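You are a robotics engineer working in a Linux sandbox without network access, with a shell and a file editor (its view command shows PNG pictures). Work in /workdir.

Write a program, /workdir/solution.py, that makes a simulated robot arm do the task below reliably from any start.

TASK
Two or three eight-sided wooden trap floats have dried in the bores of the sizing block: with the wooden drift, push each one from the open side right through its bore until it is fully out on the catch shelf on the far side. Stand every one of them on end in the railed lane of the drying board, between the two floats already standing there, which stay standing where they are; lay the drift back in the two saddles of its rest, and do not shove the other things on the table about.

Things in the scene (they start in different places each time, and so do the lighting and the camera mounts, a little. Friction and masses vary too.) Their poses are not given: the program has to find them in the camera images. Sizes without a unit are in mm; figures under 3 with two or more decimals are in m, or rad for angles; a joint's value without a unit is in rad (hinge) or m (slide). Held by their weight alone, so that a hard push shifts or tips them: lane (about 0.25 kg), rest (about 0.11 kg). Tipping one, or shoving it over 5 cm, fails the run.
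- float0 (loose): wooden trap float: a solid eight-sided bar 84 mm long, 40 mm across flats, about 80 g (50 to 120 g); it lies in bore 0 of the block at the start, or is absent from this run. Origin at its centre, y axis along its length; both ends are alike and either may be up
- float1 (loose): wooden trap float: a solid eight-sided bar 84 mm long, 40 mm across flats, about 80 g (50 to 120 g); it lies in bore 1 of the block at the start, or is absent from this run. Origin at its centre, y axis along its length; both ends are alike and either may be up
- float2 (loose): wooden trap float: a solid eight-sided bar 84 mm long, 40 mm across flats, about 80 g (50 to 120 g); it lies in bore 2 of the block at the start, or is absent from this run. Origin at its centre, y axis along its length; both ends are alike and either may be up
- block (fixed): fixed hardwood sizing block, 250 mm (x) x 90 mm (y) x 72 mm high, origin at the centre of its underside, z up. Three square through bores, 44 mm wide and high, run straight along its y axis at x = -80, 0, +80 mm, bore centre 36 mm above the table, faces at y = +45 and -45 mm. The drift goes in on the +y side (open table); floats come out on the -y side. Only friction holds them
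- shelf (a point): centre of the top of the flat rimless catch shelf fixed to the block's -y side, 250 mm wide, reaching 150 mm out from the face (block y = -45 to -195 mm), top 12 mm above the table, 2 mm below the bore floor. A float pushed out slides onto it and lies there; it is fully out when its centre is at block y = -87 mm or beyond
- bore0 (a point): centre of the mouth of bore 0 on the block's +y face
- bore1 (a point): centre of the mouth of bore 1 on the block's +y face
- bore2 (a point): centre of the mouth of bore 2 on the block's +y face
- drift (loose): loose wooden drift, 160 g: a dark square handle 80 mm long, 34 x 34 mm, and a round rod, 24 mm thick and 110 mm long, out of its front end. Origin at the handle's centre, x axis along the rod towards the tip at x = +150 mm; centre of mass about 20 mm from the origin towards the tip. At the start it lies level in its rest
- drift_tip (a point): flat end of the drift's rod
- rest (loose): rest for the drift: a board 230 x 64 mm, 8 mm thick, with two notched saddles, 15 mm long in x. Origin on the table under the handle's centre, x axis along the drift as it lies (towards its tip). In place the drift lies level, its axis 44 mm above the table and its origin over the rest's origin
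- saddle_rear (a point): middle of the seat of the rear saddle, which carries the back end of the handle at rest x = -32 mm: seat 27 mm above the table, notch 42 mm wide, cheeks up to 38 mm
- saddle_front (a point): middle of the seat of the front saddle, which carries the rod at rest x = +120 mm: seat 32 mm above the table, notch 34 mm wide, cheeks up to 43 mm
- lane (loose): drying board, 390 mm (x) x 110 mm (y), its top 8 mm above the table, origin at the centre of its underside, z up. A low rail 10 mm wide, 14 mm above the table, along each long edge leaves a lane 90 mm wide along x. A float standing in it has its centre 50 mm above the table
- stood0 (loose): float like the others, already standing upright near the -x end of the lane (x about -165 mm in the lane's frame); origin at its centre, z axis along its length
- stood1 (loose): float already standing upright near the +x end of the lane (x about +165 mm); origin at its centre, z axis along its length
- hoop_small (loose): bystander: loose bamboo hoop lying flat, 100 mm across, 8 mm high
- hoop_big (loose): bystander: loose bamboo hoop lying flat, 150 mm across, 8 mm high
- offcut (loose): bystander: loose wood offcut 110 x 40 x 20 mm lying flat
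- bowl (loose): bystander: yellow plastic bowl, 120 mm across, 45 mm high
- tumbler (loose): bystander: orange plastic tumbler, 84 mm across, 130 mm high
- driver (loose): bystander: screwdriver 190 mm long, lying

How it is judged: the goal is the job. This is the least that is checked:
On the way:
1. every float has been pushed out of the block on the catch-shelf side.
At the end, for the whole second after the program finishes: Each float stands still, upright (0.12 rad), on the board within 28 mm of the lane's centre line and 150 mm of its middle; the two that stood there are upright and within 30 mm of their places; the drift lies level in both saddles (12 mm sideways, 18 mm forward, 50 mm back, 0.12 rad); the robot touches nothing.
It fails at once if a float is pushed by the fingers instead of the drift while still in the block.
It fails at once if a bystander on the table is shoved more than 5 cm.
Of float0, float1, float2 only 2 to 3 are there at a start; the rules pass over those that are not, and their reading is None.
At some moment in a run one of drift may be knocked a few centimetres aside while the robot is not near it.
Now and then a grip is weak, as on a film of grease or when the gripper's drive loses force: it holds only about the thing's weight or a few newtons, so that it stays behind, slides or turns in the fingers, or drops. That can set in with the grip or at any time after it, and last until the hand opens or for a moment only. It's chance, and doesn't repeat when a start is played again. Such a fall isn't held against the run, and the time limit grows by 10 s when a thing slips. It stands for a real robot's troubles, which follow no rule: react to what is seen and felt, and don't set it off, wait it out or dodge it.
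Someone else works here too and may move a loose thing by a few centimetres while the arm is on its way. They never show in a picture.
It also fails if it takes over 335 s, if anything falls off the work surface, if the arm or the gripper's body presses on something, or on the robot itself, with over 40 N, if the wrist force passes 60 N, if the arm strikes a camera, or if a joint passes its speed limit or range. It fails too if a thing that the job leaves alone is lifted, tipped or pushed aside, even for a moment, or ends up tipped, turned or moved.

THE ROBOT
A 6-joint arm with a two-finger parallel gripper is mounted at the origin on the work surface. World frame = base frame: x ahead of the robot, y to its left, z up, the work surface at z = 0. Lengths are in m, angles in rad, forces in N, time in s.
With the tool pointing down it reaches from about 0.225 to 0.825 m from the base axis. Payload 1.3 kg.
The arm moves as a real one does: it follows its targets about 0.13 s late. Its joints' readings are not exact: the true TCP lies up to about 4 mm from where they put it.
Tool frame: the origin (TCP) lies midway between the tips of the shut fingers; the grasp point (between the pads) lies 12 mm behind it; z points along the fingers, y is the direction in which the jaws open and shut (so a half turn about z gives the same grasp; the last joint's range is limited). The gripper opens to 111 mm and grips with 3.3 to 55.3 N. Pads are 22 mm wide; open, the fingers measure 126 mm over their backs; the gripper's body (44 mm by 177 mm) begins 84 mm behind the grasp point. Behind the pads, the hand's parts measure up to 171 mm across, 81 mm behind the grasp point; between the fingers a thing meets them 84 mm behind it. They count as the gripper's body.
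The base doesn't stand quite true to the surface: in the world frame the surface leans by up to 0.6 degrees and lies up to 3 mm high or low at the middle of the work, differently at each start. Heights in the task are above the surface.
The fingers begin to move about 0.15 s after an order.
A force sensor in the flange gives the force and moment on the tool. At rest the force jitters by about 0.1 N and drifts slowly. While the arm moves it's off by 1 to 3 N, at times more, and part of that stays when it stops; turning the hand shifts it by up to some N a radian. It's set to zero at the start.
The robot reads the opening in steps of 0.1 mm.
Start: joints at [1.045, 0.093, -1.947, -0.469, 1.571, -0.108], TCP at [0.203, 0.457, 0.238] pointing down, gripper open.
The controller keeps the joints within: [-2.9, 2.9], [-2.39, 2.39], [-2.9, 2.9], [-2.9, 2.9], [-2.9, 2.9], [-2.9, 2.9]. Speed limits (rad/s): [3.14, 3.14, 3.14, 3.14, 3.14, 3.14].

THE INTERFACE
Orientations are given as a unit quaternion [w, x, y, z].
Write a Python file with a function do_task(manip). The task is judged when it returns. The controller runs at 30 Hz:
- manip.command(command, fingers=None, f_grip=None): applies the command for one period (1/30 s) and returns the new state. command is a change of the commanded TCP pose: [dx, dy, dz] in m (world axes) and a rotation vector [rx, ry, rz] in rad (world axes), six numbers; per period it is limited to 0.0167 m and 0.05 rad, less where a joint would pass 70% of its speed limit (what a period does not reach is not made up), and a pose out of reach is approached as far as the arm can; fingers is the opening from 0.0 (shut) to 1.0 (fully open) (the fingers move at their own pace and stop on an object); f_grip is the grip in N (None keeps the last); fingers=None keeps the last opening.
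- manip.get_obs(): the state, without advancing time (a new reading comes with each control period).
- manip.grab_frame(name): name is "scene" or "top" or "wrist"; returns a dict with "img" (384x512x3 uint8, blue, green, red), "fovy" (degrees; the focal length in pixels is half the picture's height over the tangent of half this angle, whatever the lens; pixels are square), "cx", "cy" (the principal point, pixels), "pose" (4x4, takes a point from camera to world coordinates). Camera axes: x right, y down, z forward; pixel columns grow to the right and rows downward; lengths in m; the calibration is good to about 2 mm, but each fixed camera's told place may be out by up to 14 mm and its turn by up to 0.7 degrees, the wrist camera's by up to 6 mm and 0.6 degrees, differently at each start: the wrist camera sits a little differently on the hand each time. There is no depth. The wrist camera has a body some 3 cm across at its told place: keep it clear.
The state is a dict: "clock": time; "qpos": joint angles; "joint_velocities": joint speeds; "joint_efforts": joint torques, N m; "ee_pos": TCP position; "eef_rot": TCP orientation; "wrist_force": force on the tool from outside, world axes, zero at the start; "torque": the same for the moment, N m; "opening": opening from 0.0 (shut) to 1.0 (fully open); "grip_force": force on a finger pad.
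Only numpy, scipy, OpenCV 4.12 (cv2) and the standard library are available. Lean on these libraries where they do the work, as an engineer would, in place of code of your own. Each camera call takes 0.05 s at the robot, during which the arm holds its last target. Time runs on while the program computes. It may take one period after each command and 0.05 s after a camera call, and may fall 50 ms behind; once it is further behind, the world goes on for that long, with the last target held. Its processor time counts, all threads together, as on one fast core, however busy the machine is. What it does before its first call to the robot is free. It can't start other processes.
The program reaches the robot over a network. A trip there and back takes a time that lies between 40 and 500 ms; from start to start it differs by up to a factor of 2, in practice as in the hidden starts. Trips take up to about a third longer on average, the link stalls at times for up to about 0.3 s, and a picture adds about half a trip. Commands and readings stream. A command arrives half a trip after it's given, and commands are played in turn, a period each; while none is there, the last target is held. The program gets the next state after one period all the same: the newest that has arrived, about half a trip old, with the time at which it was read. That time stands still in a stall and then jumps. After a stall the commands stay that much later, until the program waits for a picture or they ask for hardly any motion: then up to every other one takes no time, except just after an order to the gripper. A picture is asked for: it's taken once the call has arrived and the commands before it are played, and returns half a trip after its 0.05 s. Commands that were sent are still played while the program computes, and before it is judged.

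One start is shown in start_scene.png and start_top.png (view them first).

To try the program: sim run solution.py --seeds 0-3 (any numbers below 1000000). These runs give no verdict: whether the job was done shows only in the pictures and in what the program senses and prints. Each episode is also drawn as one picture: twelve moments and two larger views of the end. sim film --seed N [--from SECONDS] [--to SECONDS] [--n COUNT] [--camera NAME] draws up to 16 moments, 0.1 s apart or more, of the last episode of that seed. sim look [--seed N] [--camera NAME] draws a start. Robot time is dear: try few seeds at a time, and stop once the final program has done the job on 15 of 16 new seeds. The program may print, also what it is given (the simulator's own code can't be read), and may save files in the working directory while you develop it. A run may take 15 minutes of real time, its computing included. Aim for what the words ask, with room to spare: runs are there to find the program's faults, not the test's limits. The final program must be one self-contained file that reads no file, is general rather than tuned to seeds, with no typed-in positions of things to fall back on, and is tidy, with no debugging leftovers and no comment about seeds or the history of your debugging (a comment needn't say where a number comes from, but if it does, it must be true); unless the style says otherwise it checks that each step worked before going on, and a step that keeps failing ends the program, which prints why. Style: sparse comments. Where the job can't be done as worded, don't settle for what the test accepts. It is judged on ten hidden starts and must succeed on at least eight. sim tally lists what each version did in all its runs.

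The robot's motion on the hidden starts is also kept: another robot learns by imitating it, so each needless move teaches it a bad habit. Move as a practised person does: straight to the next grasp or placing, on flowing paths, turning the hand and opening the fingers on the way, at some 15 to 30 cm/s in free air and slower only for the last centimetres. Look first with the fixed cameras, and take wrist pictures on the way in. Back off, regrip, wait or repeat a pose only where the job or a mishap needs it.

View /workdir/start_scene.png

View /workdir/start_top.png

```bash
cd /workdir; ls -la; sim --help; sim run --help; sim look --help; sim film --help; nproc; python3 -V; python3 -c "import matplotlib"
```

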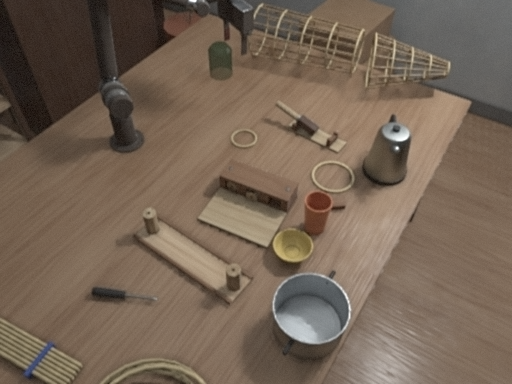

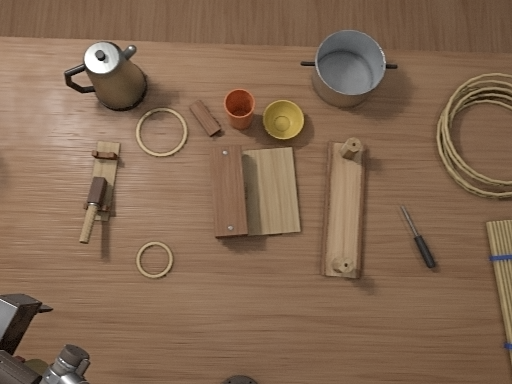

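```text
total 536
drwxr-xr-x  3 agent agent   4096 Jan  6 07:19 .
drwxr-xr-x 23 root  root    4096 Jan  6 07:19 ..
drwxr-xr-x  2 agent agent   4096 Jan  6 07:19 pics
-rw-r--r--  1 agent agent 275516 Jan  1  1970 start_scene.png
-rw-r--r--  1 agent agent 254345 Jan  1  1970 start_top.png
usage: sim [-h] {run,look,film,tally} ...

positional arguments:
  {run,look,film,tally}

options:
  -h, --help            show this help message and exit
usage: sim run [-h] [--seeds SEEDS] [--film] program

positional arguments:
  program

options:
  -h, --help     show this help message and exit
  --seeds SEEDS
  --film
usage: sim look [-h] [--seed SEED] [--camera CAMERA]

options:
  -h, --help       show this help message and exit
  --seed SEED
  --camera CAMERA
usage: sim film [-h] [--seed SEED] [--from START] [--to STOP] [--n N]
                [--camera CAMERA]

options:
  -h, --help       show this help message and exit
  --seed SEED
  --from START
  --to STOP
  --n N
  --camera CAMERA
4
Python 3.13.15
Traceback (most recent call last):
  File "<string>", line 1, in <module>
    import matplotlib
ModuleNotFoundError: No module named 'matplotlib'
```

```bash
cd /workdir; for s in 0 1 2 3 4 5; do sim look --seed $s; done; sim look --seed 0 --camera wrist; ls -la pics; pip list 2>/dev/null
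```

```text
picture: /workdir/pics/look_1.png
picture: /workdir/pics/look_2.png
picture: /workdir/pics/look_3.png
picture: /workdir/pics/look_4.png
picture: /workdir/pics/look_5.png
picture: /workdir/pics/look_6.png
picture: /workdir/pics/look_7.png
total 1924
drwxr-xr-x 2 agent agent   4096 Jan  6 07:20 .
drwxr-xr-x 3 agent agent   4096 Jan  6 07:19 ..
-rw-r--r-- 1 agent agent 280312 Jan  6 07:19 look_1.png
-rw-r--r-- 1 agent agent 277079 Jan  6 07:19 look_2.png
-rw-r--r-- 1 agent agent 281730 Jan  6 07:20 look_3.png
-rw-r--r-- 1 agent agent 282985 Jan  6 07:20 look_4.png
-rw-r--r-- 1 agent agent 281531 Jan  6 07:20 look_5.png
-rw-r--r-- 1 agent agent 278030 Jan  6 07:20 look_6.png
-rw-r--r-- 1 agent agent 270048 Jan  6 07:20 look_7.png
```

```bash
cd /workdir; python3 -c "
import cv2,numpy as np
a=[cv2.imread(f'pics/look_{i}.png') for i in range(1,8)]
print([x.shape for x in a])
cv2.imwrite('m.png',np.vstack([np.hstack(a[:3]),np.hstack(a[3:6])]))
"
```

View /workdir/m.png

View /workdir/pics/look_7.png

```text
[(384, 512, 3), (384, 512, 3), (384, 512, 3), (384, 512, 3), (384, 512, 3), (384, 512, 3), (384, 512, 3)]
```

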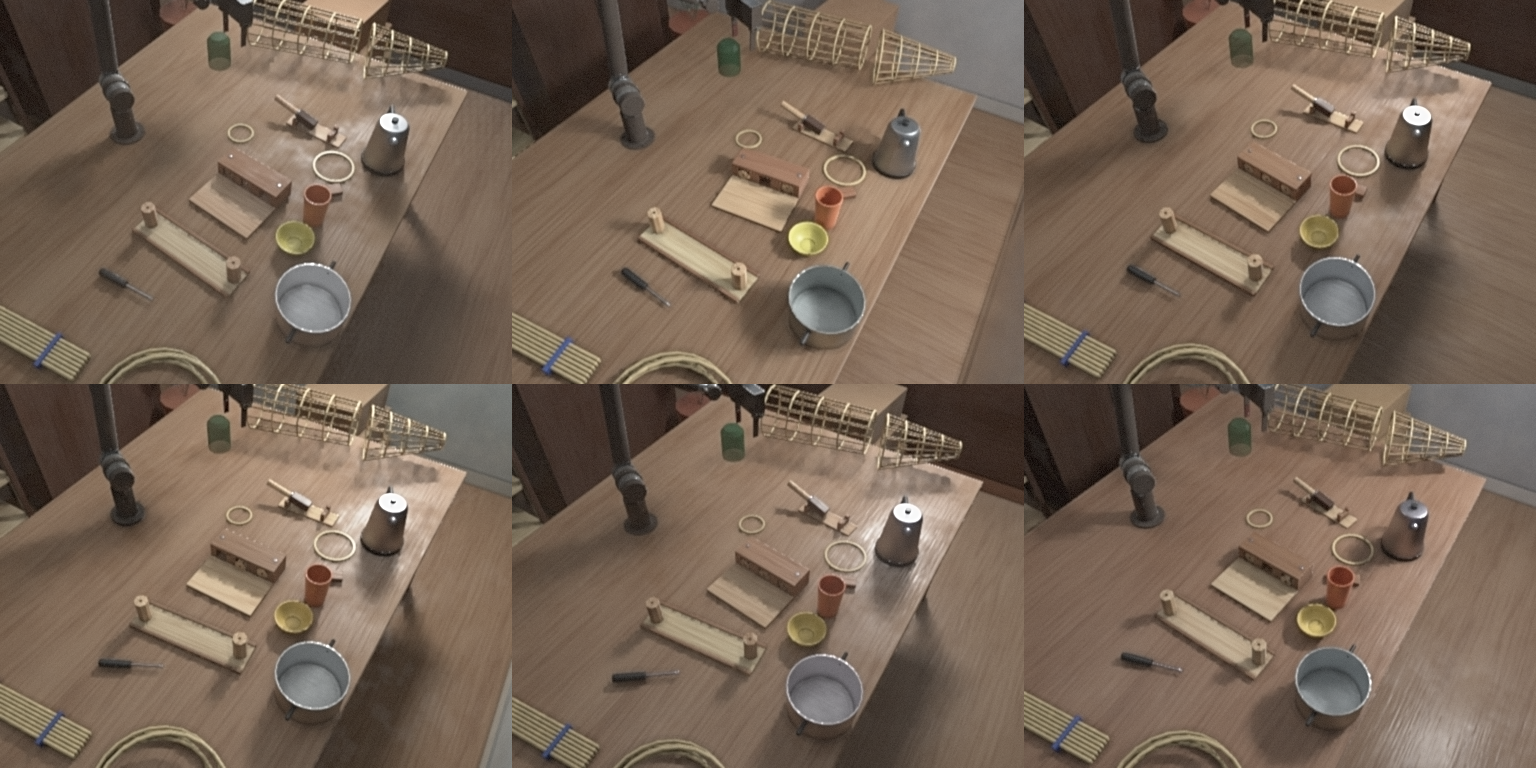

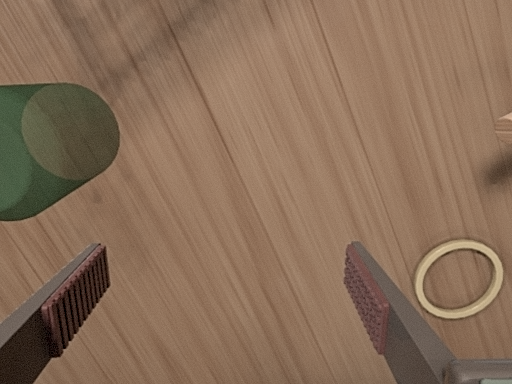

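```bash
cd /workdir; mkdir -p data; cat > probe0.py <<'E'
import numpy as np, pickle, os, time
def do_task(manip):
    o=manip.get_obs(); 
    d={'obs':o}
    for n in ('scene','top','wrist'):
        d[n]=manip.grab_frame(n); print(n,manip.get_obs()['clock'])
    d['top2']=manip.grab_frame('top')
    k=len([f for f in os.listdir('/workdir/data') if f.startswith('s')])
    pickle.dump(d,open(f'/workdir/data/s{k}_{os.getpid()}.pkl','wb'))
    np.set_printoptions(precision=4,suppress=True)
    print(k,os.getpid(),o)
    for n in ('scene','top','wrist'):
        print(n,{a:b for a,b in d[n].items() if a!='img'})
E
time sim run probe0.py --seeds 0-1; ls data pics
```

```text
seed 0: ran (1.94 s)
  peaks (forces smoothed over 0.04 s; joint_speed as a share of its limit): {'wrist_N': 0.04, 'joint_speed': 0.0}
  printed:
    scene 0.1167
    top 0.2667
    wrist 0.4583
    0 1250 {'clock': 0.0, 'qpos': array([ 1.0459,  0.0928, -1.9541, -0.4597,  1.5726, -0.1076]), 'joint_velocities': array([ 0.0006, -0.001 , -0.0016, -0.0007, -0.0023, -0.0001]), 'joint_efforts': array([  0.0289, -16.3149,   7.9759,  -1.6387,  -0.0134,   0.025 ]), 'ee_pos': array([0.1999, 0.4532, 0.2339]), 'eef_rot': array([ 0.0029,  0.8382,  0.5453, -0.0077]), 'wrist_force': array([0., 0., 0.]), 'torque': array([-0.    , -0.0007,  0.0004]), 'grip_force': 0.0, 'opening': 0.9998830093592512}
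    scene {'fovy': 44.32455280953295, 'cx': 249.53723809765316, 'cy': 189.1190485014163, 'pose': array([[ 0.8506,  0.4005, -0.3406,  1.0933],
           [ 0.5258, -0.6447,  0.555 , -0.8872],
           [ 0.0027, -0.6511, -0.759 ,  1.2559],
           [ 0.    ,  0.    ,  0.    ,  1.    ]])}
    top {'fovy': 47.43155673323762, 'cx': 258.99436992671093, 'cy': 192.53289145695138, 'pose': array([[-0.0305, -0.9789,  0.202 ,  0.3365],
           [-0.9995,  0.0316,  0.002 , -0.0421],
           [-0.0083, -0.2018, -0.9794,  1.2487],
           [ 0.    ,  0.    ,  0.    ,  1.    ]])}
    wrist {'fovy': 53.843023864526685, 'cx': 254.17473736952886, 'cy': 191.80923377495535, 'pose': array([[ 0.9142, -0.3866, -0.1217,  0.2477],
           [-0.4052, -0.8752, -0.2642,  0.5211],
           [-0.0044,  0.2909, -0.9568,  0.3975],
           [ 0.    ,  0.    ,  0.    ,  1.    ]])}
seed 1: ran (1.93 s)
  peaks (forces smoothed over 0.04 s; joint_speed as a share of its limit): {'wrist_N': 0.03, 'joint_speed': 0.0}
  printed:
    scene 0.125
    top 0.2833
    wrist 0.45
    1 1249 {'clock': 0.0, 'qpos': array([ 1.0497,  0.0928, -1.9541, -0.4595,  1.5764, -0.1076]), 'joint_velocities': array([ 0.001 , -0.0004, -0.0009,  0.0009,  0.0033,  0.001 ]), 'joint_efforts': array([ -0.0201, -16.2601,   8.0395,  -1.6337,   0.0554,   0.0581]), 'ee_pos': array([0.1974, 0.4543, 0.2338]), 'eef_rot': array([ 0.0013,  0.8372,  0.5468, -0.0087]), 'wrist_force': array([0., 0., 0.]), 'torque': array([0.0078, 0.0052, 0.0029]), 'grip_force': 0.0, 'opening': 0.9998830093592512}
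    scene {'fovy': 44.32455280953295, 'cx': 249.53723809765316, 'cy': 189.1190485014163, 'pose': array([[ 0.8522,  0.3906, -0.348 ,  1.1094],
           [ 0.5231, -0.6339,  0.5696, -0.8986],
           [ 0.0019, -0.6675, -0.7446,  1.208 ],
           [ 0.    ,  0.    ,  0.    ,  1.    ]])}
    top {'fovy': 47.43155673323762, 'cx': 258.99436992671093, 'cy': 192.53289145695138, 'pose': array([[-0.0392, -0.9786,  0.2021,  0.3194],
           [-0.9991,  0.0412,  0.0056, -0.0208],
           [-0.0138, -0.2017, -0.9793,  1.2628],
           [ 0.    ,  0.    ,  0.    ,  1.    ]])}
    wrist {'fovy': 53.843023864526685, 'cx': 254.17473736952886, 'cy': 191.80923377495535, 'pose': array([[ 0.9157, -0.3823, -0.124 ,  0.2455],
           [-0.4018, -0.8771, -0.263 ,  0.5221],
           [-0.0082,  0.2906, -0.9568,  0.3974],
           [ 0.    ,  0.    ,  0.    ,  1.    ]])}
2 run
data:
s0_1250.pkl
s1_1249.pkl

pics:
look_1.png
look_2.png
look_3.png
look_4.png
look_5.png
look_6.png
look_7.png

real	0m4.056s
user	0m0.027s
sys	0m0.004s
```

```bash
cd /workdir; rm data/*; cat > probe0.py <<'E'
import numpy as np, pickle, os, time
def do_task(manip):
    o=manip.get_obs(); 
    d={'obs':o}
    for n in ('scene','top','wrist'):
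        d[n]=manip.grab_frame(n)
    k='%d'%(abs(d['top']['pose'][0,3])*1e8)
    pickle.dump(d,open(f'/workdir/data/s{k}.pkl','wb'))
    print(k, manip.get_obs()['clock'])
E
sim run probe0.py --seeds 0-15 > o.txt; python3 - <<'E'
import re,os
t=open('o.txt').read()
for s,k,c in re.findall(r'seed (\d+):.*?printed:\s+(\d+) ([\d.]+)',t,re.S):
    os.rename(f'data/s{k}.pkl',f'data/start{s}.pkl'); print(s,c)
import pickle,cv2,numpy as np
D=[pickle.load(open(f'data/start{i}.pkl','rb')) for i in range(16)]
a=[cv2.resize(d['top']['img'][70:330,40:460],None,fx=1.15,fy=1.15,interpolation=cv2.INTER_CUBIC) for d in D]
cv2.imwrite('m.png',np.vstack([np.hstack(a[i:i+4]) for i in range(0,16,4)]))
cv2.imwrite('m2.png',np.hstack([cv2.resize(D[0]['top']['img'][100:300,50:400],None,fx=4,fy=4,interpolation=cv2.INTER_CUBIC)]))
cv2.imwrite('m3.png',np.hstack([cv2.resize(D[1]['scene']['img'][80:320,110:400],None,fx=4,fy=4,interpolation=cv2.INTER_CUBIC)]))
E
```

View /workdir/m.png

View /workdir/m2.png

View /workdir/m3.png

```text
0 0.4583
1 0.45
2 0.425
3 0.4667
4 0.3833
5 0.3333
6 0.45
7 0.4083
8 0.4333
9 0.4333
10 0.475
11 0.375
12 0.3917
13 0.4083
14 0.3583
15 0.5083
```

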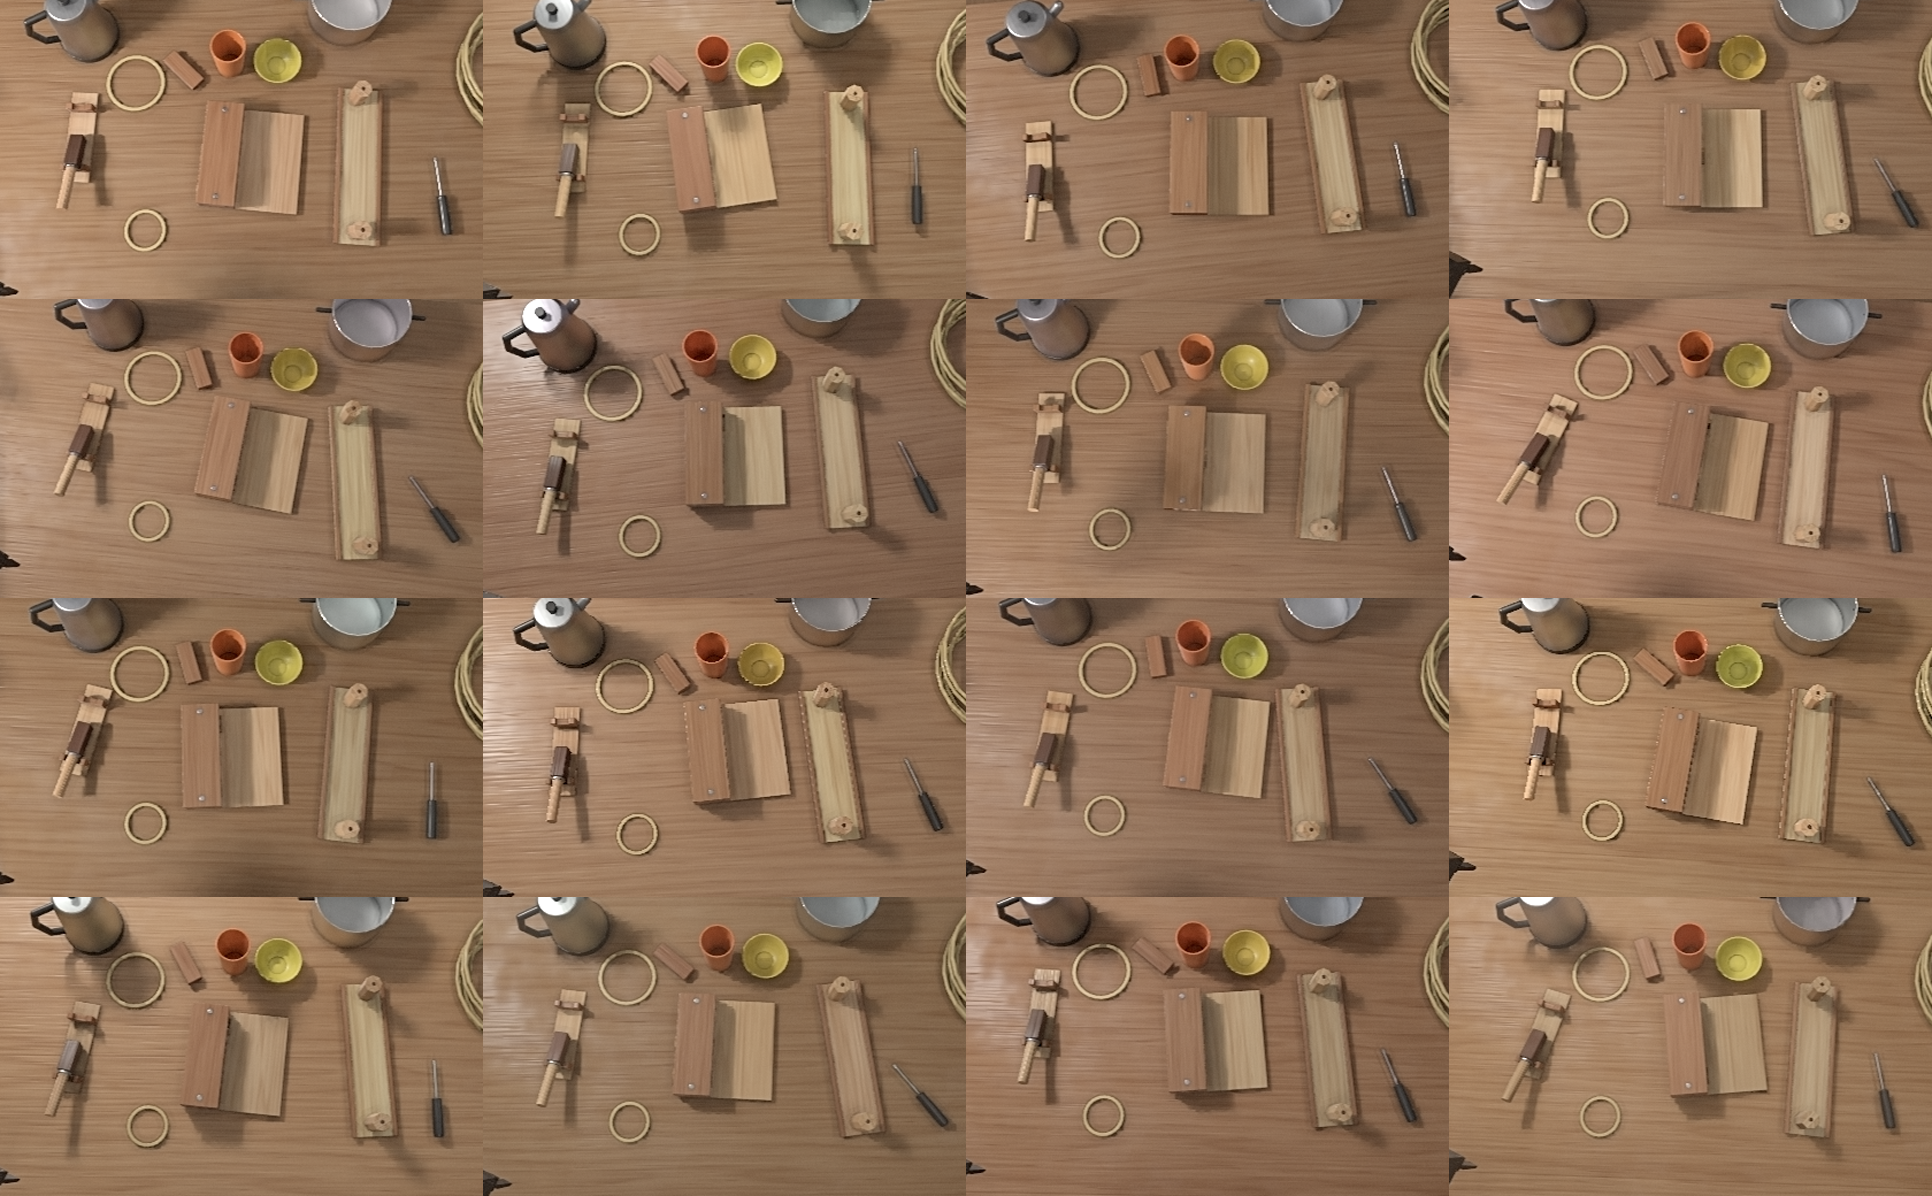

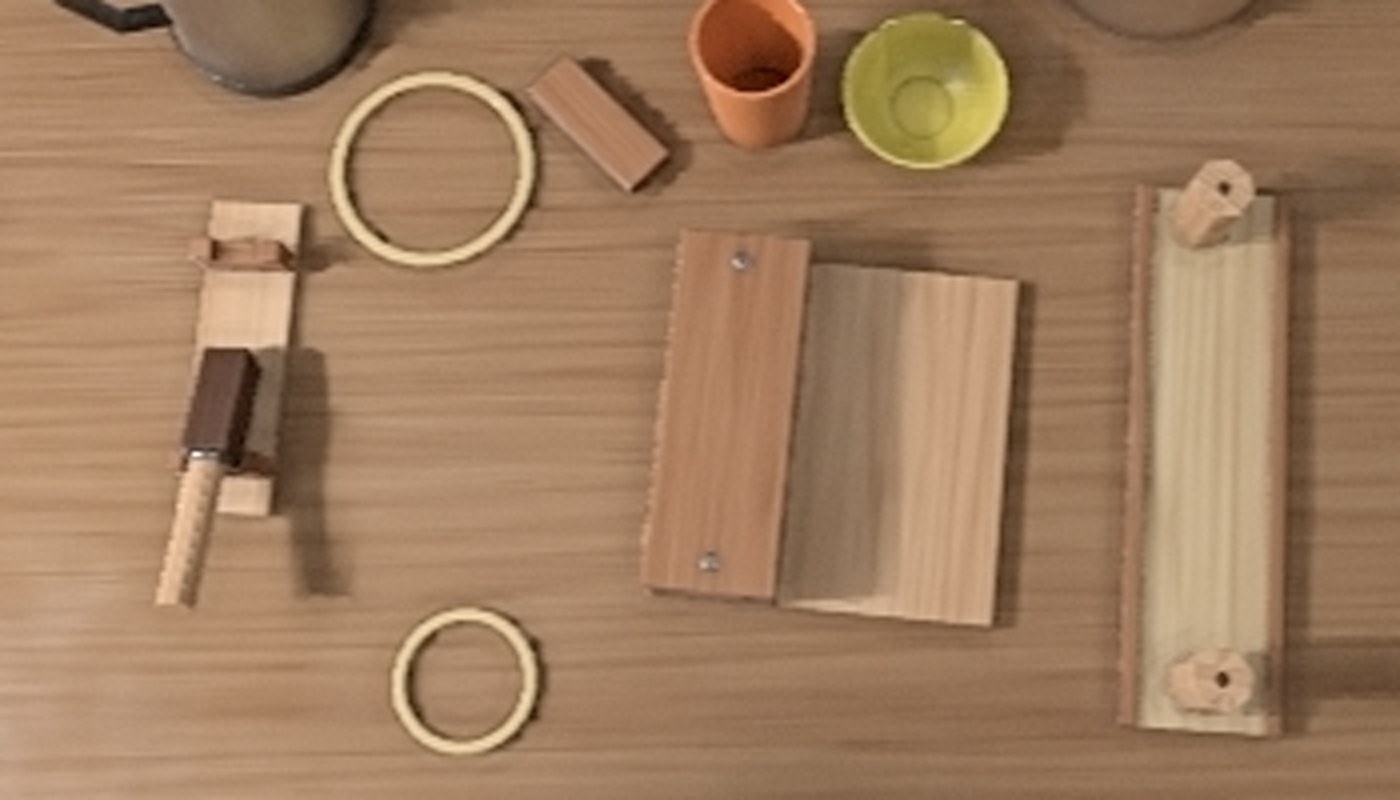

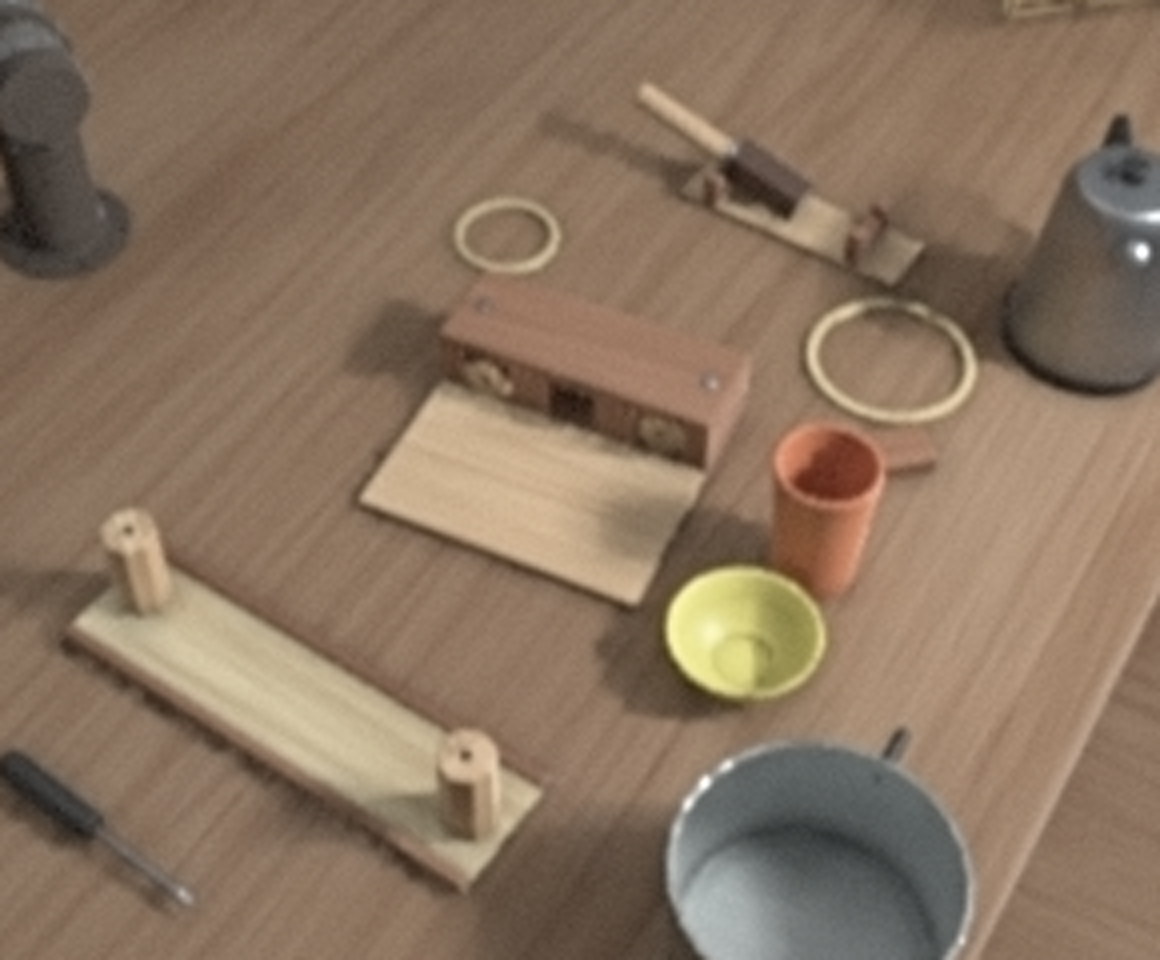

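```bash
cd /workdir; cat > util.py <<'E'
import pickle,cv2,numpy as np
np.set_printoptions(precision=4,suppress=True,linewidth=160)
def bp(f,u,v,z):
    F=192/np.tan(np.radians(f['fovy'])/2); P=f['pose']
    d=P[:3,:3]@np.array([(u-f['cx'])/F,(v-f['cy'])/F,1]); return P[:3,3]+d*(z-P[2,3])/d[2]
def load(s): return pickle.load(open(f'/workdir/data/start{s}.pkl','rb'))
def grid(a,n):
    a=list(a)
    while len(a)%n: a.append(np.zeros_like(a[0]))
    return np.vstack([np.hstack(a[i:i+n]) for i in range(0,len(a),n)])
E
python3 -c "
from util import *
f=load(0)['top']
for n,(u,v,z) in dict(handle=(220,400,.061),tip=(175,603,.044),sadfar=(245,252,.035),sadnear=(225,465,.03),b1=(740,260,.072),b2=(708,562,.072),l1=(1225,188,.092),l2=(1222,680,.092),tumb=(752,45,.13),bowl=(925,90,.045)).items(): print(n,bp(f,u/4+50-.375,v/4+100-.375,z))
"
```

```text
handle [0.5752 0.3889 0.061 ]
tip [0.4374 0.4203 0.044 ]
sadfar [0.6887 0.3848 0.035 ]
sadnear [0.5345 0.3947 0.03  ]
b1 [0.6608 0.0258 0.072 ]
b2 [0.4513 0.0514 0.072 ]
l1 [ 0.6956 -0.3106  0.092 ]
l2 [ 0.3622 -0.2836  0.092 ]
tumb [0.7957 0.0114 0.13  ]
bowl [ 0.7916 -0.1096  0.045 ]
```

```bash
cd /workdir; cat > probe1.py <<'E'
import numpy as np, pickle
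from scipy.spatial.transform import Rotation as Ro
def do_task(m):
    o=m.get_obs(); log=[]; fr=[]
    S={'p':np.array(o['ee_pos']),'R':Ro.from_quat(np.roll(o['eef_rot'],-1))}
    def step(p,R,**k):
        o=m.command(np.r_[p-S['p'],(R*S['R'].inv()).as_rotvec()],**k); S['p'],S['R']=p,R
        log.append((o,p,R.as_matrix()))
    def go(p,R,**k):
        p=np.array(p); p0,R0=S['p'],S['R']; w=(R*R0.inv()).as_rotvec()
        n=int(30*max(np.linalg.norm(p-p0)/.16,np.linalg.norm(w)/.7,.4))
        for i in range(1,n+1):
            s=i/n; s=s*s*(3-2*s); step(p0+s*(p-p0),Ro.from_rotvec(w*s)*R0,**k)
        for i in range(8): step(p,R)
    def D(yaw,tilt=0): return Ro.from_euler('z',yaw,degrees=True)*Ro.from_euler('x',180,degrees=True)*Ro.from_euler('y',tilt,degrees=True)
    def snap(*names):
        for n in names: fr.append((n,m.grab_frame(n),m.get_obs()))
    snap('top','scene')
    go([.50,.36,.2],D(80)); snap('wrist')
    go([.56,.39,.2],D(-12)); snap('wrist','top','scene')
    go([.56,.39,.11],D(-12)); snap('wrist')
    go([.55,.20,.2],D(83,0)); snap('wrist')
    go([.55,.12,.16],D(83,-25)); snap('wrist')
    go([.55,0.0,.2],D(83)); snap('wrist','top','scene')
    go([.54,-.1,.16],D(83,45)); snap('wrist','top','scene')
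    go([.53,-.27,.2],D(83,0)); snap('wrist')
    go([.53,-.27,.16],D(83,-45)); snap('wrist','top','scene')
    for i in range(25): step(S['p'],S['R'],fingers=0.)
    snap('wrist')
    pickle.dump((log,fr),open('/workdir/data/p1.pkl','wb'))
E
sim run probe1.py --seeds 0; python3 -c "
from util import *
log,fr=pickle.load(open('data/p1.pkl','rb'))
cv2.imwrite('m.png',grid([f['img'] for n,f,o in fr if n=='wrist'],4))
cv2.imwrite('m2.png',grid([f['img'] for n,f,o in fr if n!='wrist'],4))
for n,f,o in fr:
  if n=='wrist': print(o['clock'],o['qpos'],o['ee_pos'],o['wrist_force'])
"
```

View /workdir/m.png

View /workdir/m2.png

```text
seed 0: ran (19.36 s)
  peaks (forces smoothed over 0.04 s; joint_speed as a share of its limit): {'wrist_N': 2.58, 'joint_speed': 0.4}
seed 0 drawn, picture: /workdir/pics/film_19_0.png
1 run
2.65 [ 0.535   0.3975 -1.6613 -0.5014  1.5797 -0.8597] [0.5033 0.363  0.2048] [-1.7481  0.1934 -0.2917]
5.3417 [ 0.536   0.547  -1.419  -0.4044  1.5599  0.7482] [0.5629 0.394  0.2045] [ 6.299  -8.3368 -0.0419]
6.5833 [ 0.5385  0.6529 -1.5308 -0.6251  1.5572  0.7465] [0.5632 0.3954 0.1163] [ 6.7366 -7.9849  0.3883]
9.375 [ 0.2581  0.3327 -1.7589 -0.5295  1.5817 -1.1958] [0.553  0.2041 0.2038] [-2.2753  0.7514 -0.0453]
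10.4 [ 0.2717  0.4049 -1.7527 -0.4212  1.1896 -1.1419] [0.5516 0.123  0.1656] [-3.1746 -0.2194 -3.1807]
11.6 [-0.0969  0.2562 -1.8631 -0.5522  1.584  -1.5444] [0.5538 0.0031 0.2041] [-2.9415  0.4744  0.1106]
13.4083 [-0.5478  0.4042 -1.805  -0.2408  2.2845 -2.1452] [ 0.542  -0.0961  0.1653] [-4.1488 -1.8222  6.2289]
15.225 [-0.5556  0.3517 -1.7269 -0.4992  1.5886 -2.008 ] [ 0.5338 -0.2635  0.2023] [-3.1138  0.3404  0.4826]
16.7417 [-0.2972  0.499  -1.9791 -1.0839  0.822  -1.8124] [ 0.5341 -0.2668  0.1672] [-3.2399 -2.1109 -5.766 ]
18.0333 [-0.2952  0.5028 -1.9819 -1.0841  0.8168 -1.8124] [ 0.533  -0.2661  0.1646] [-2.9427 -3.1997 -5.5298]
```

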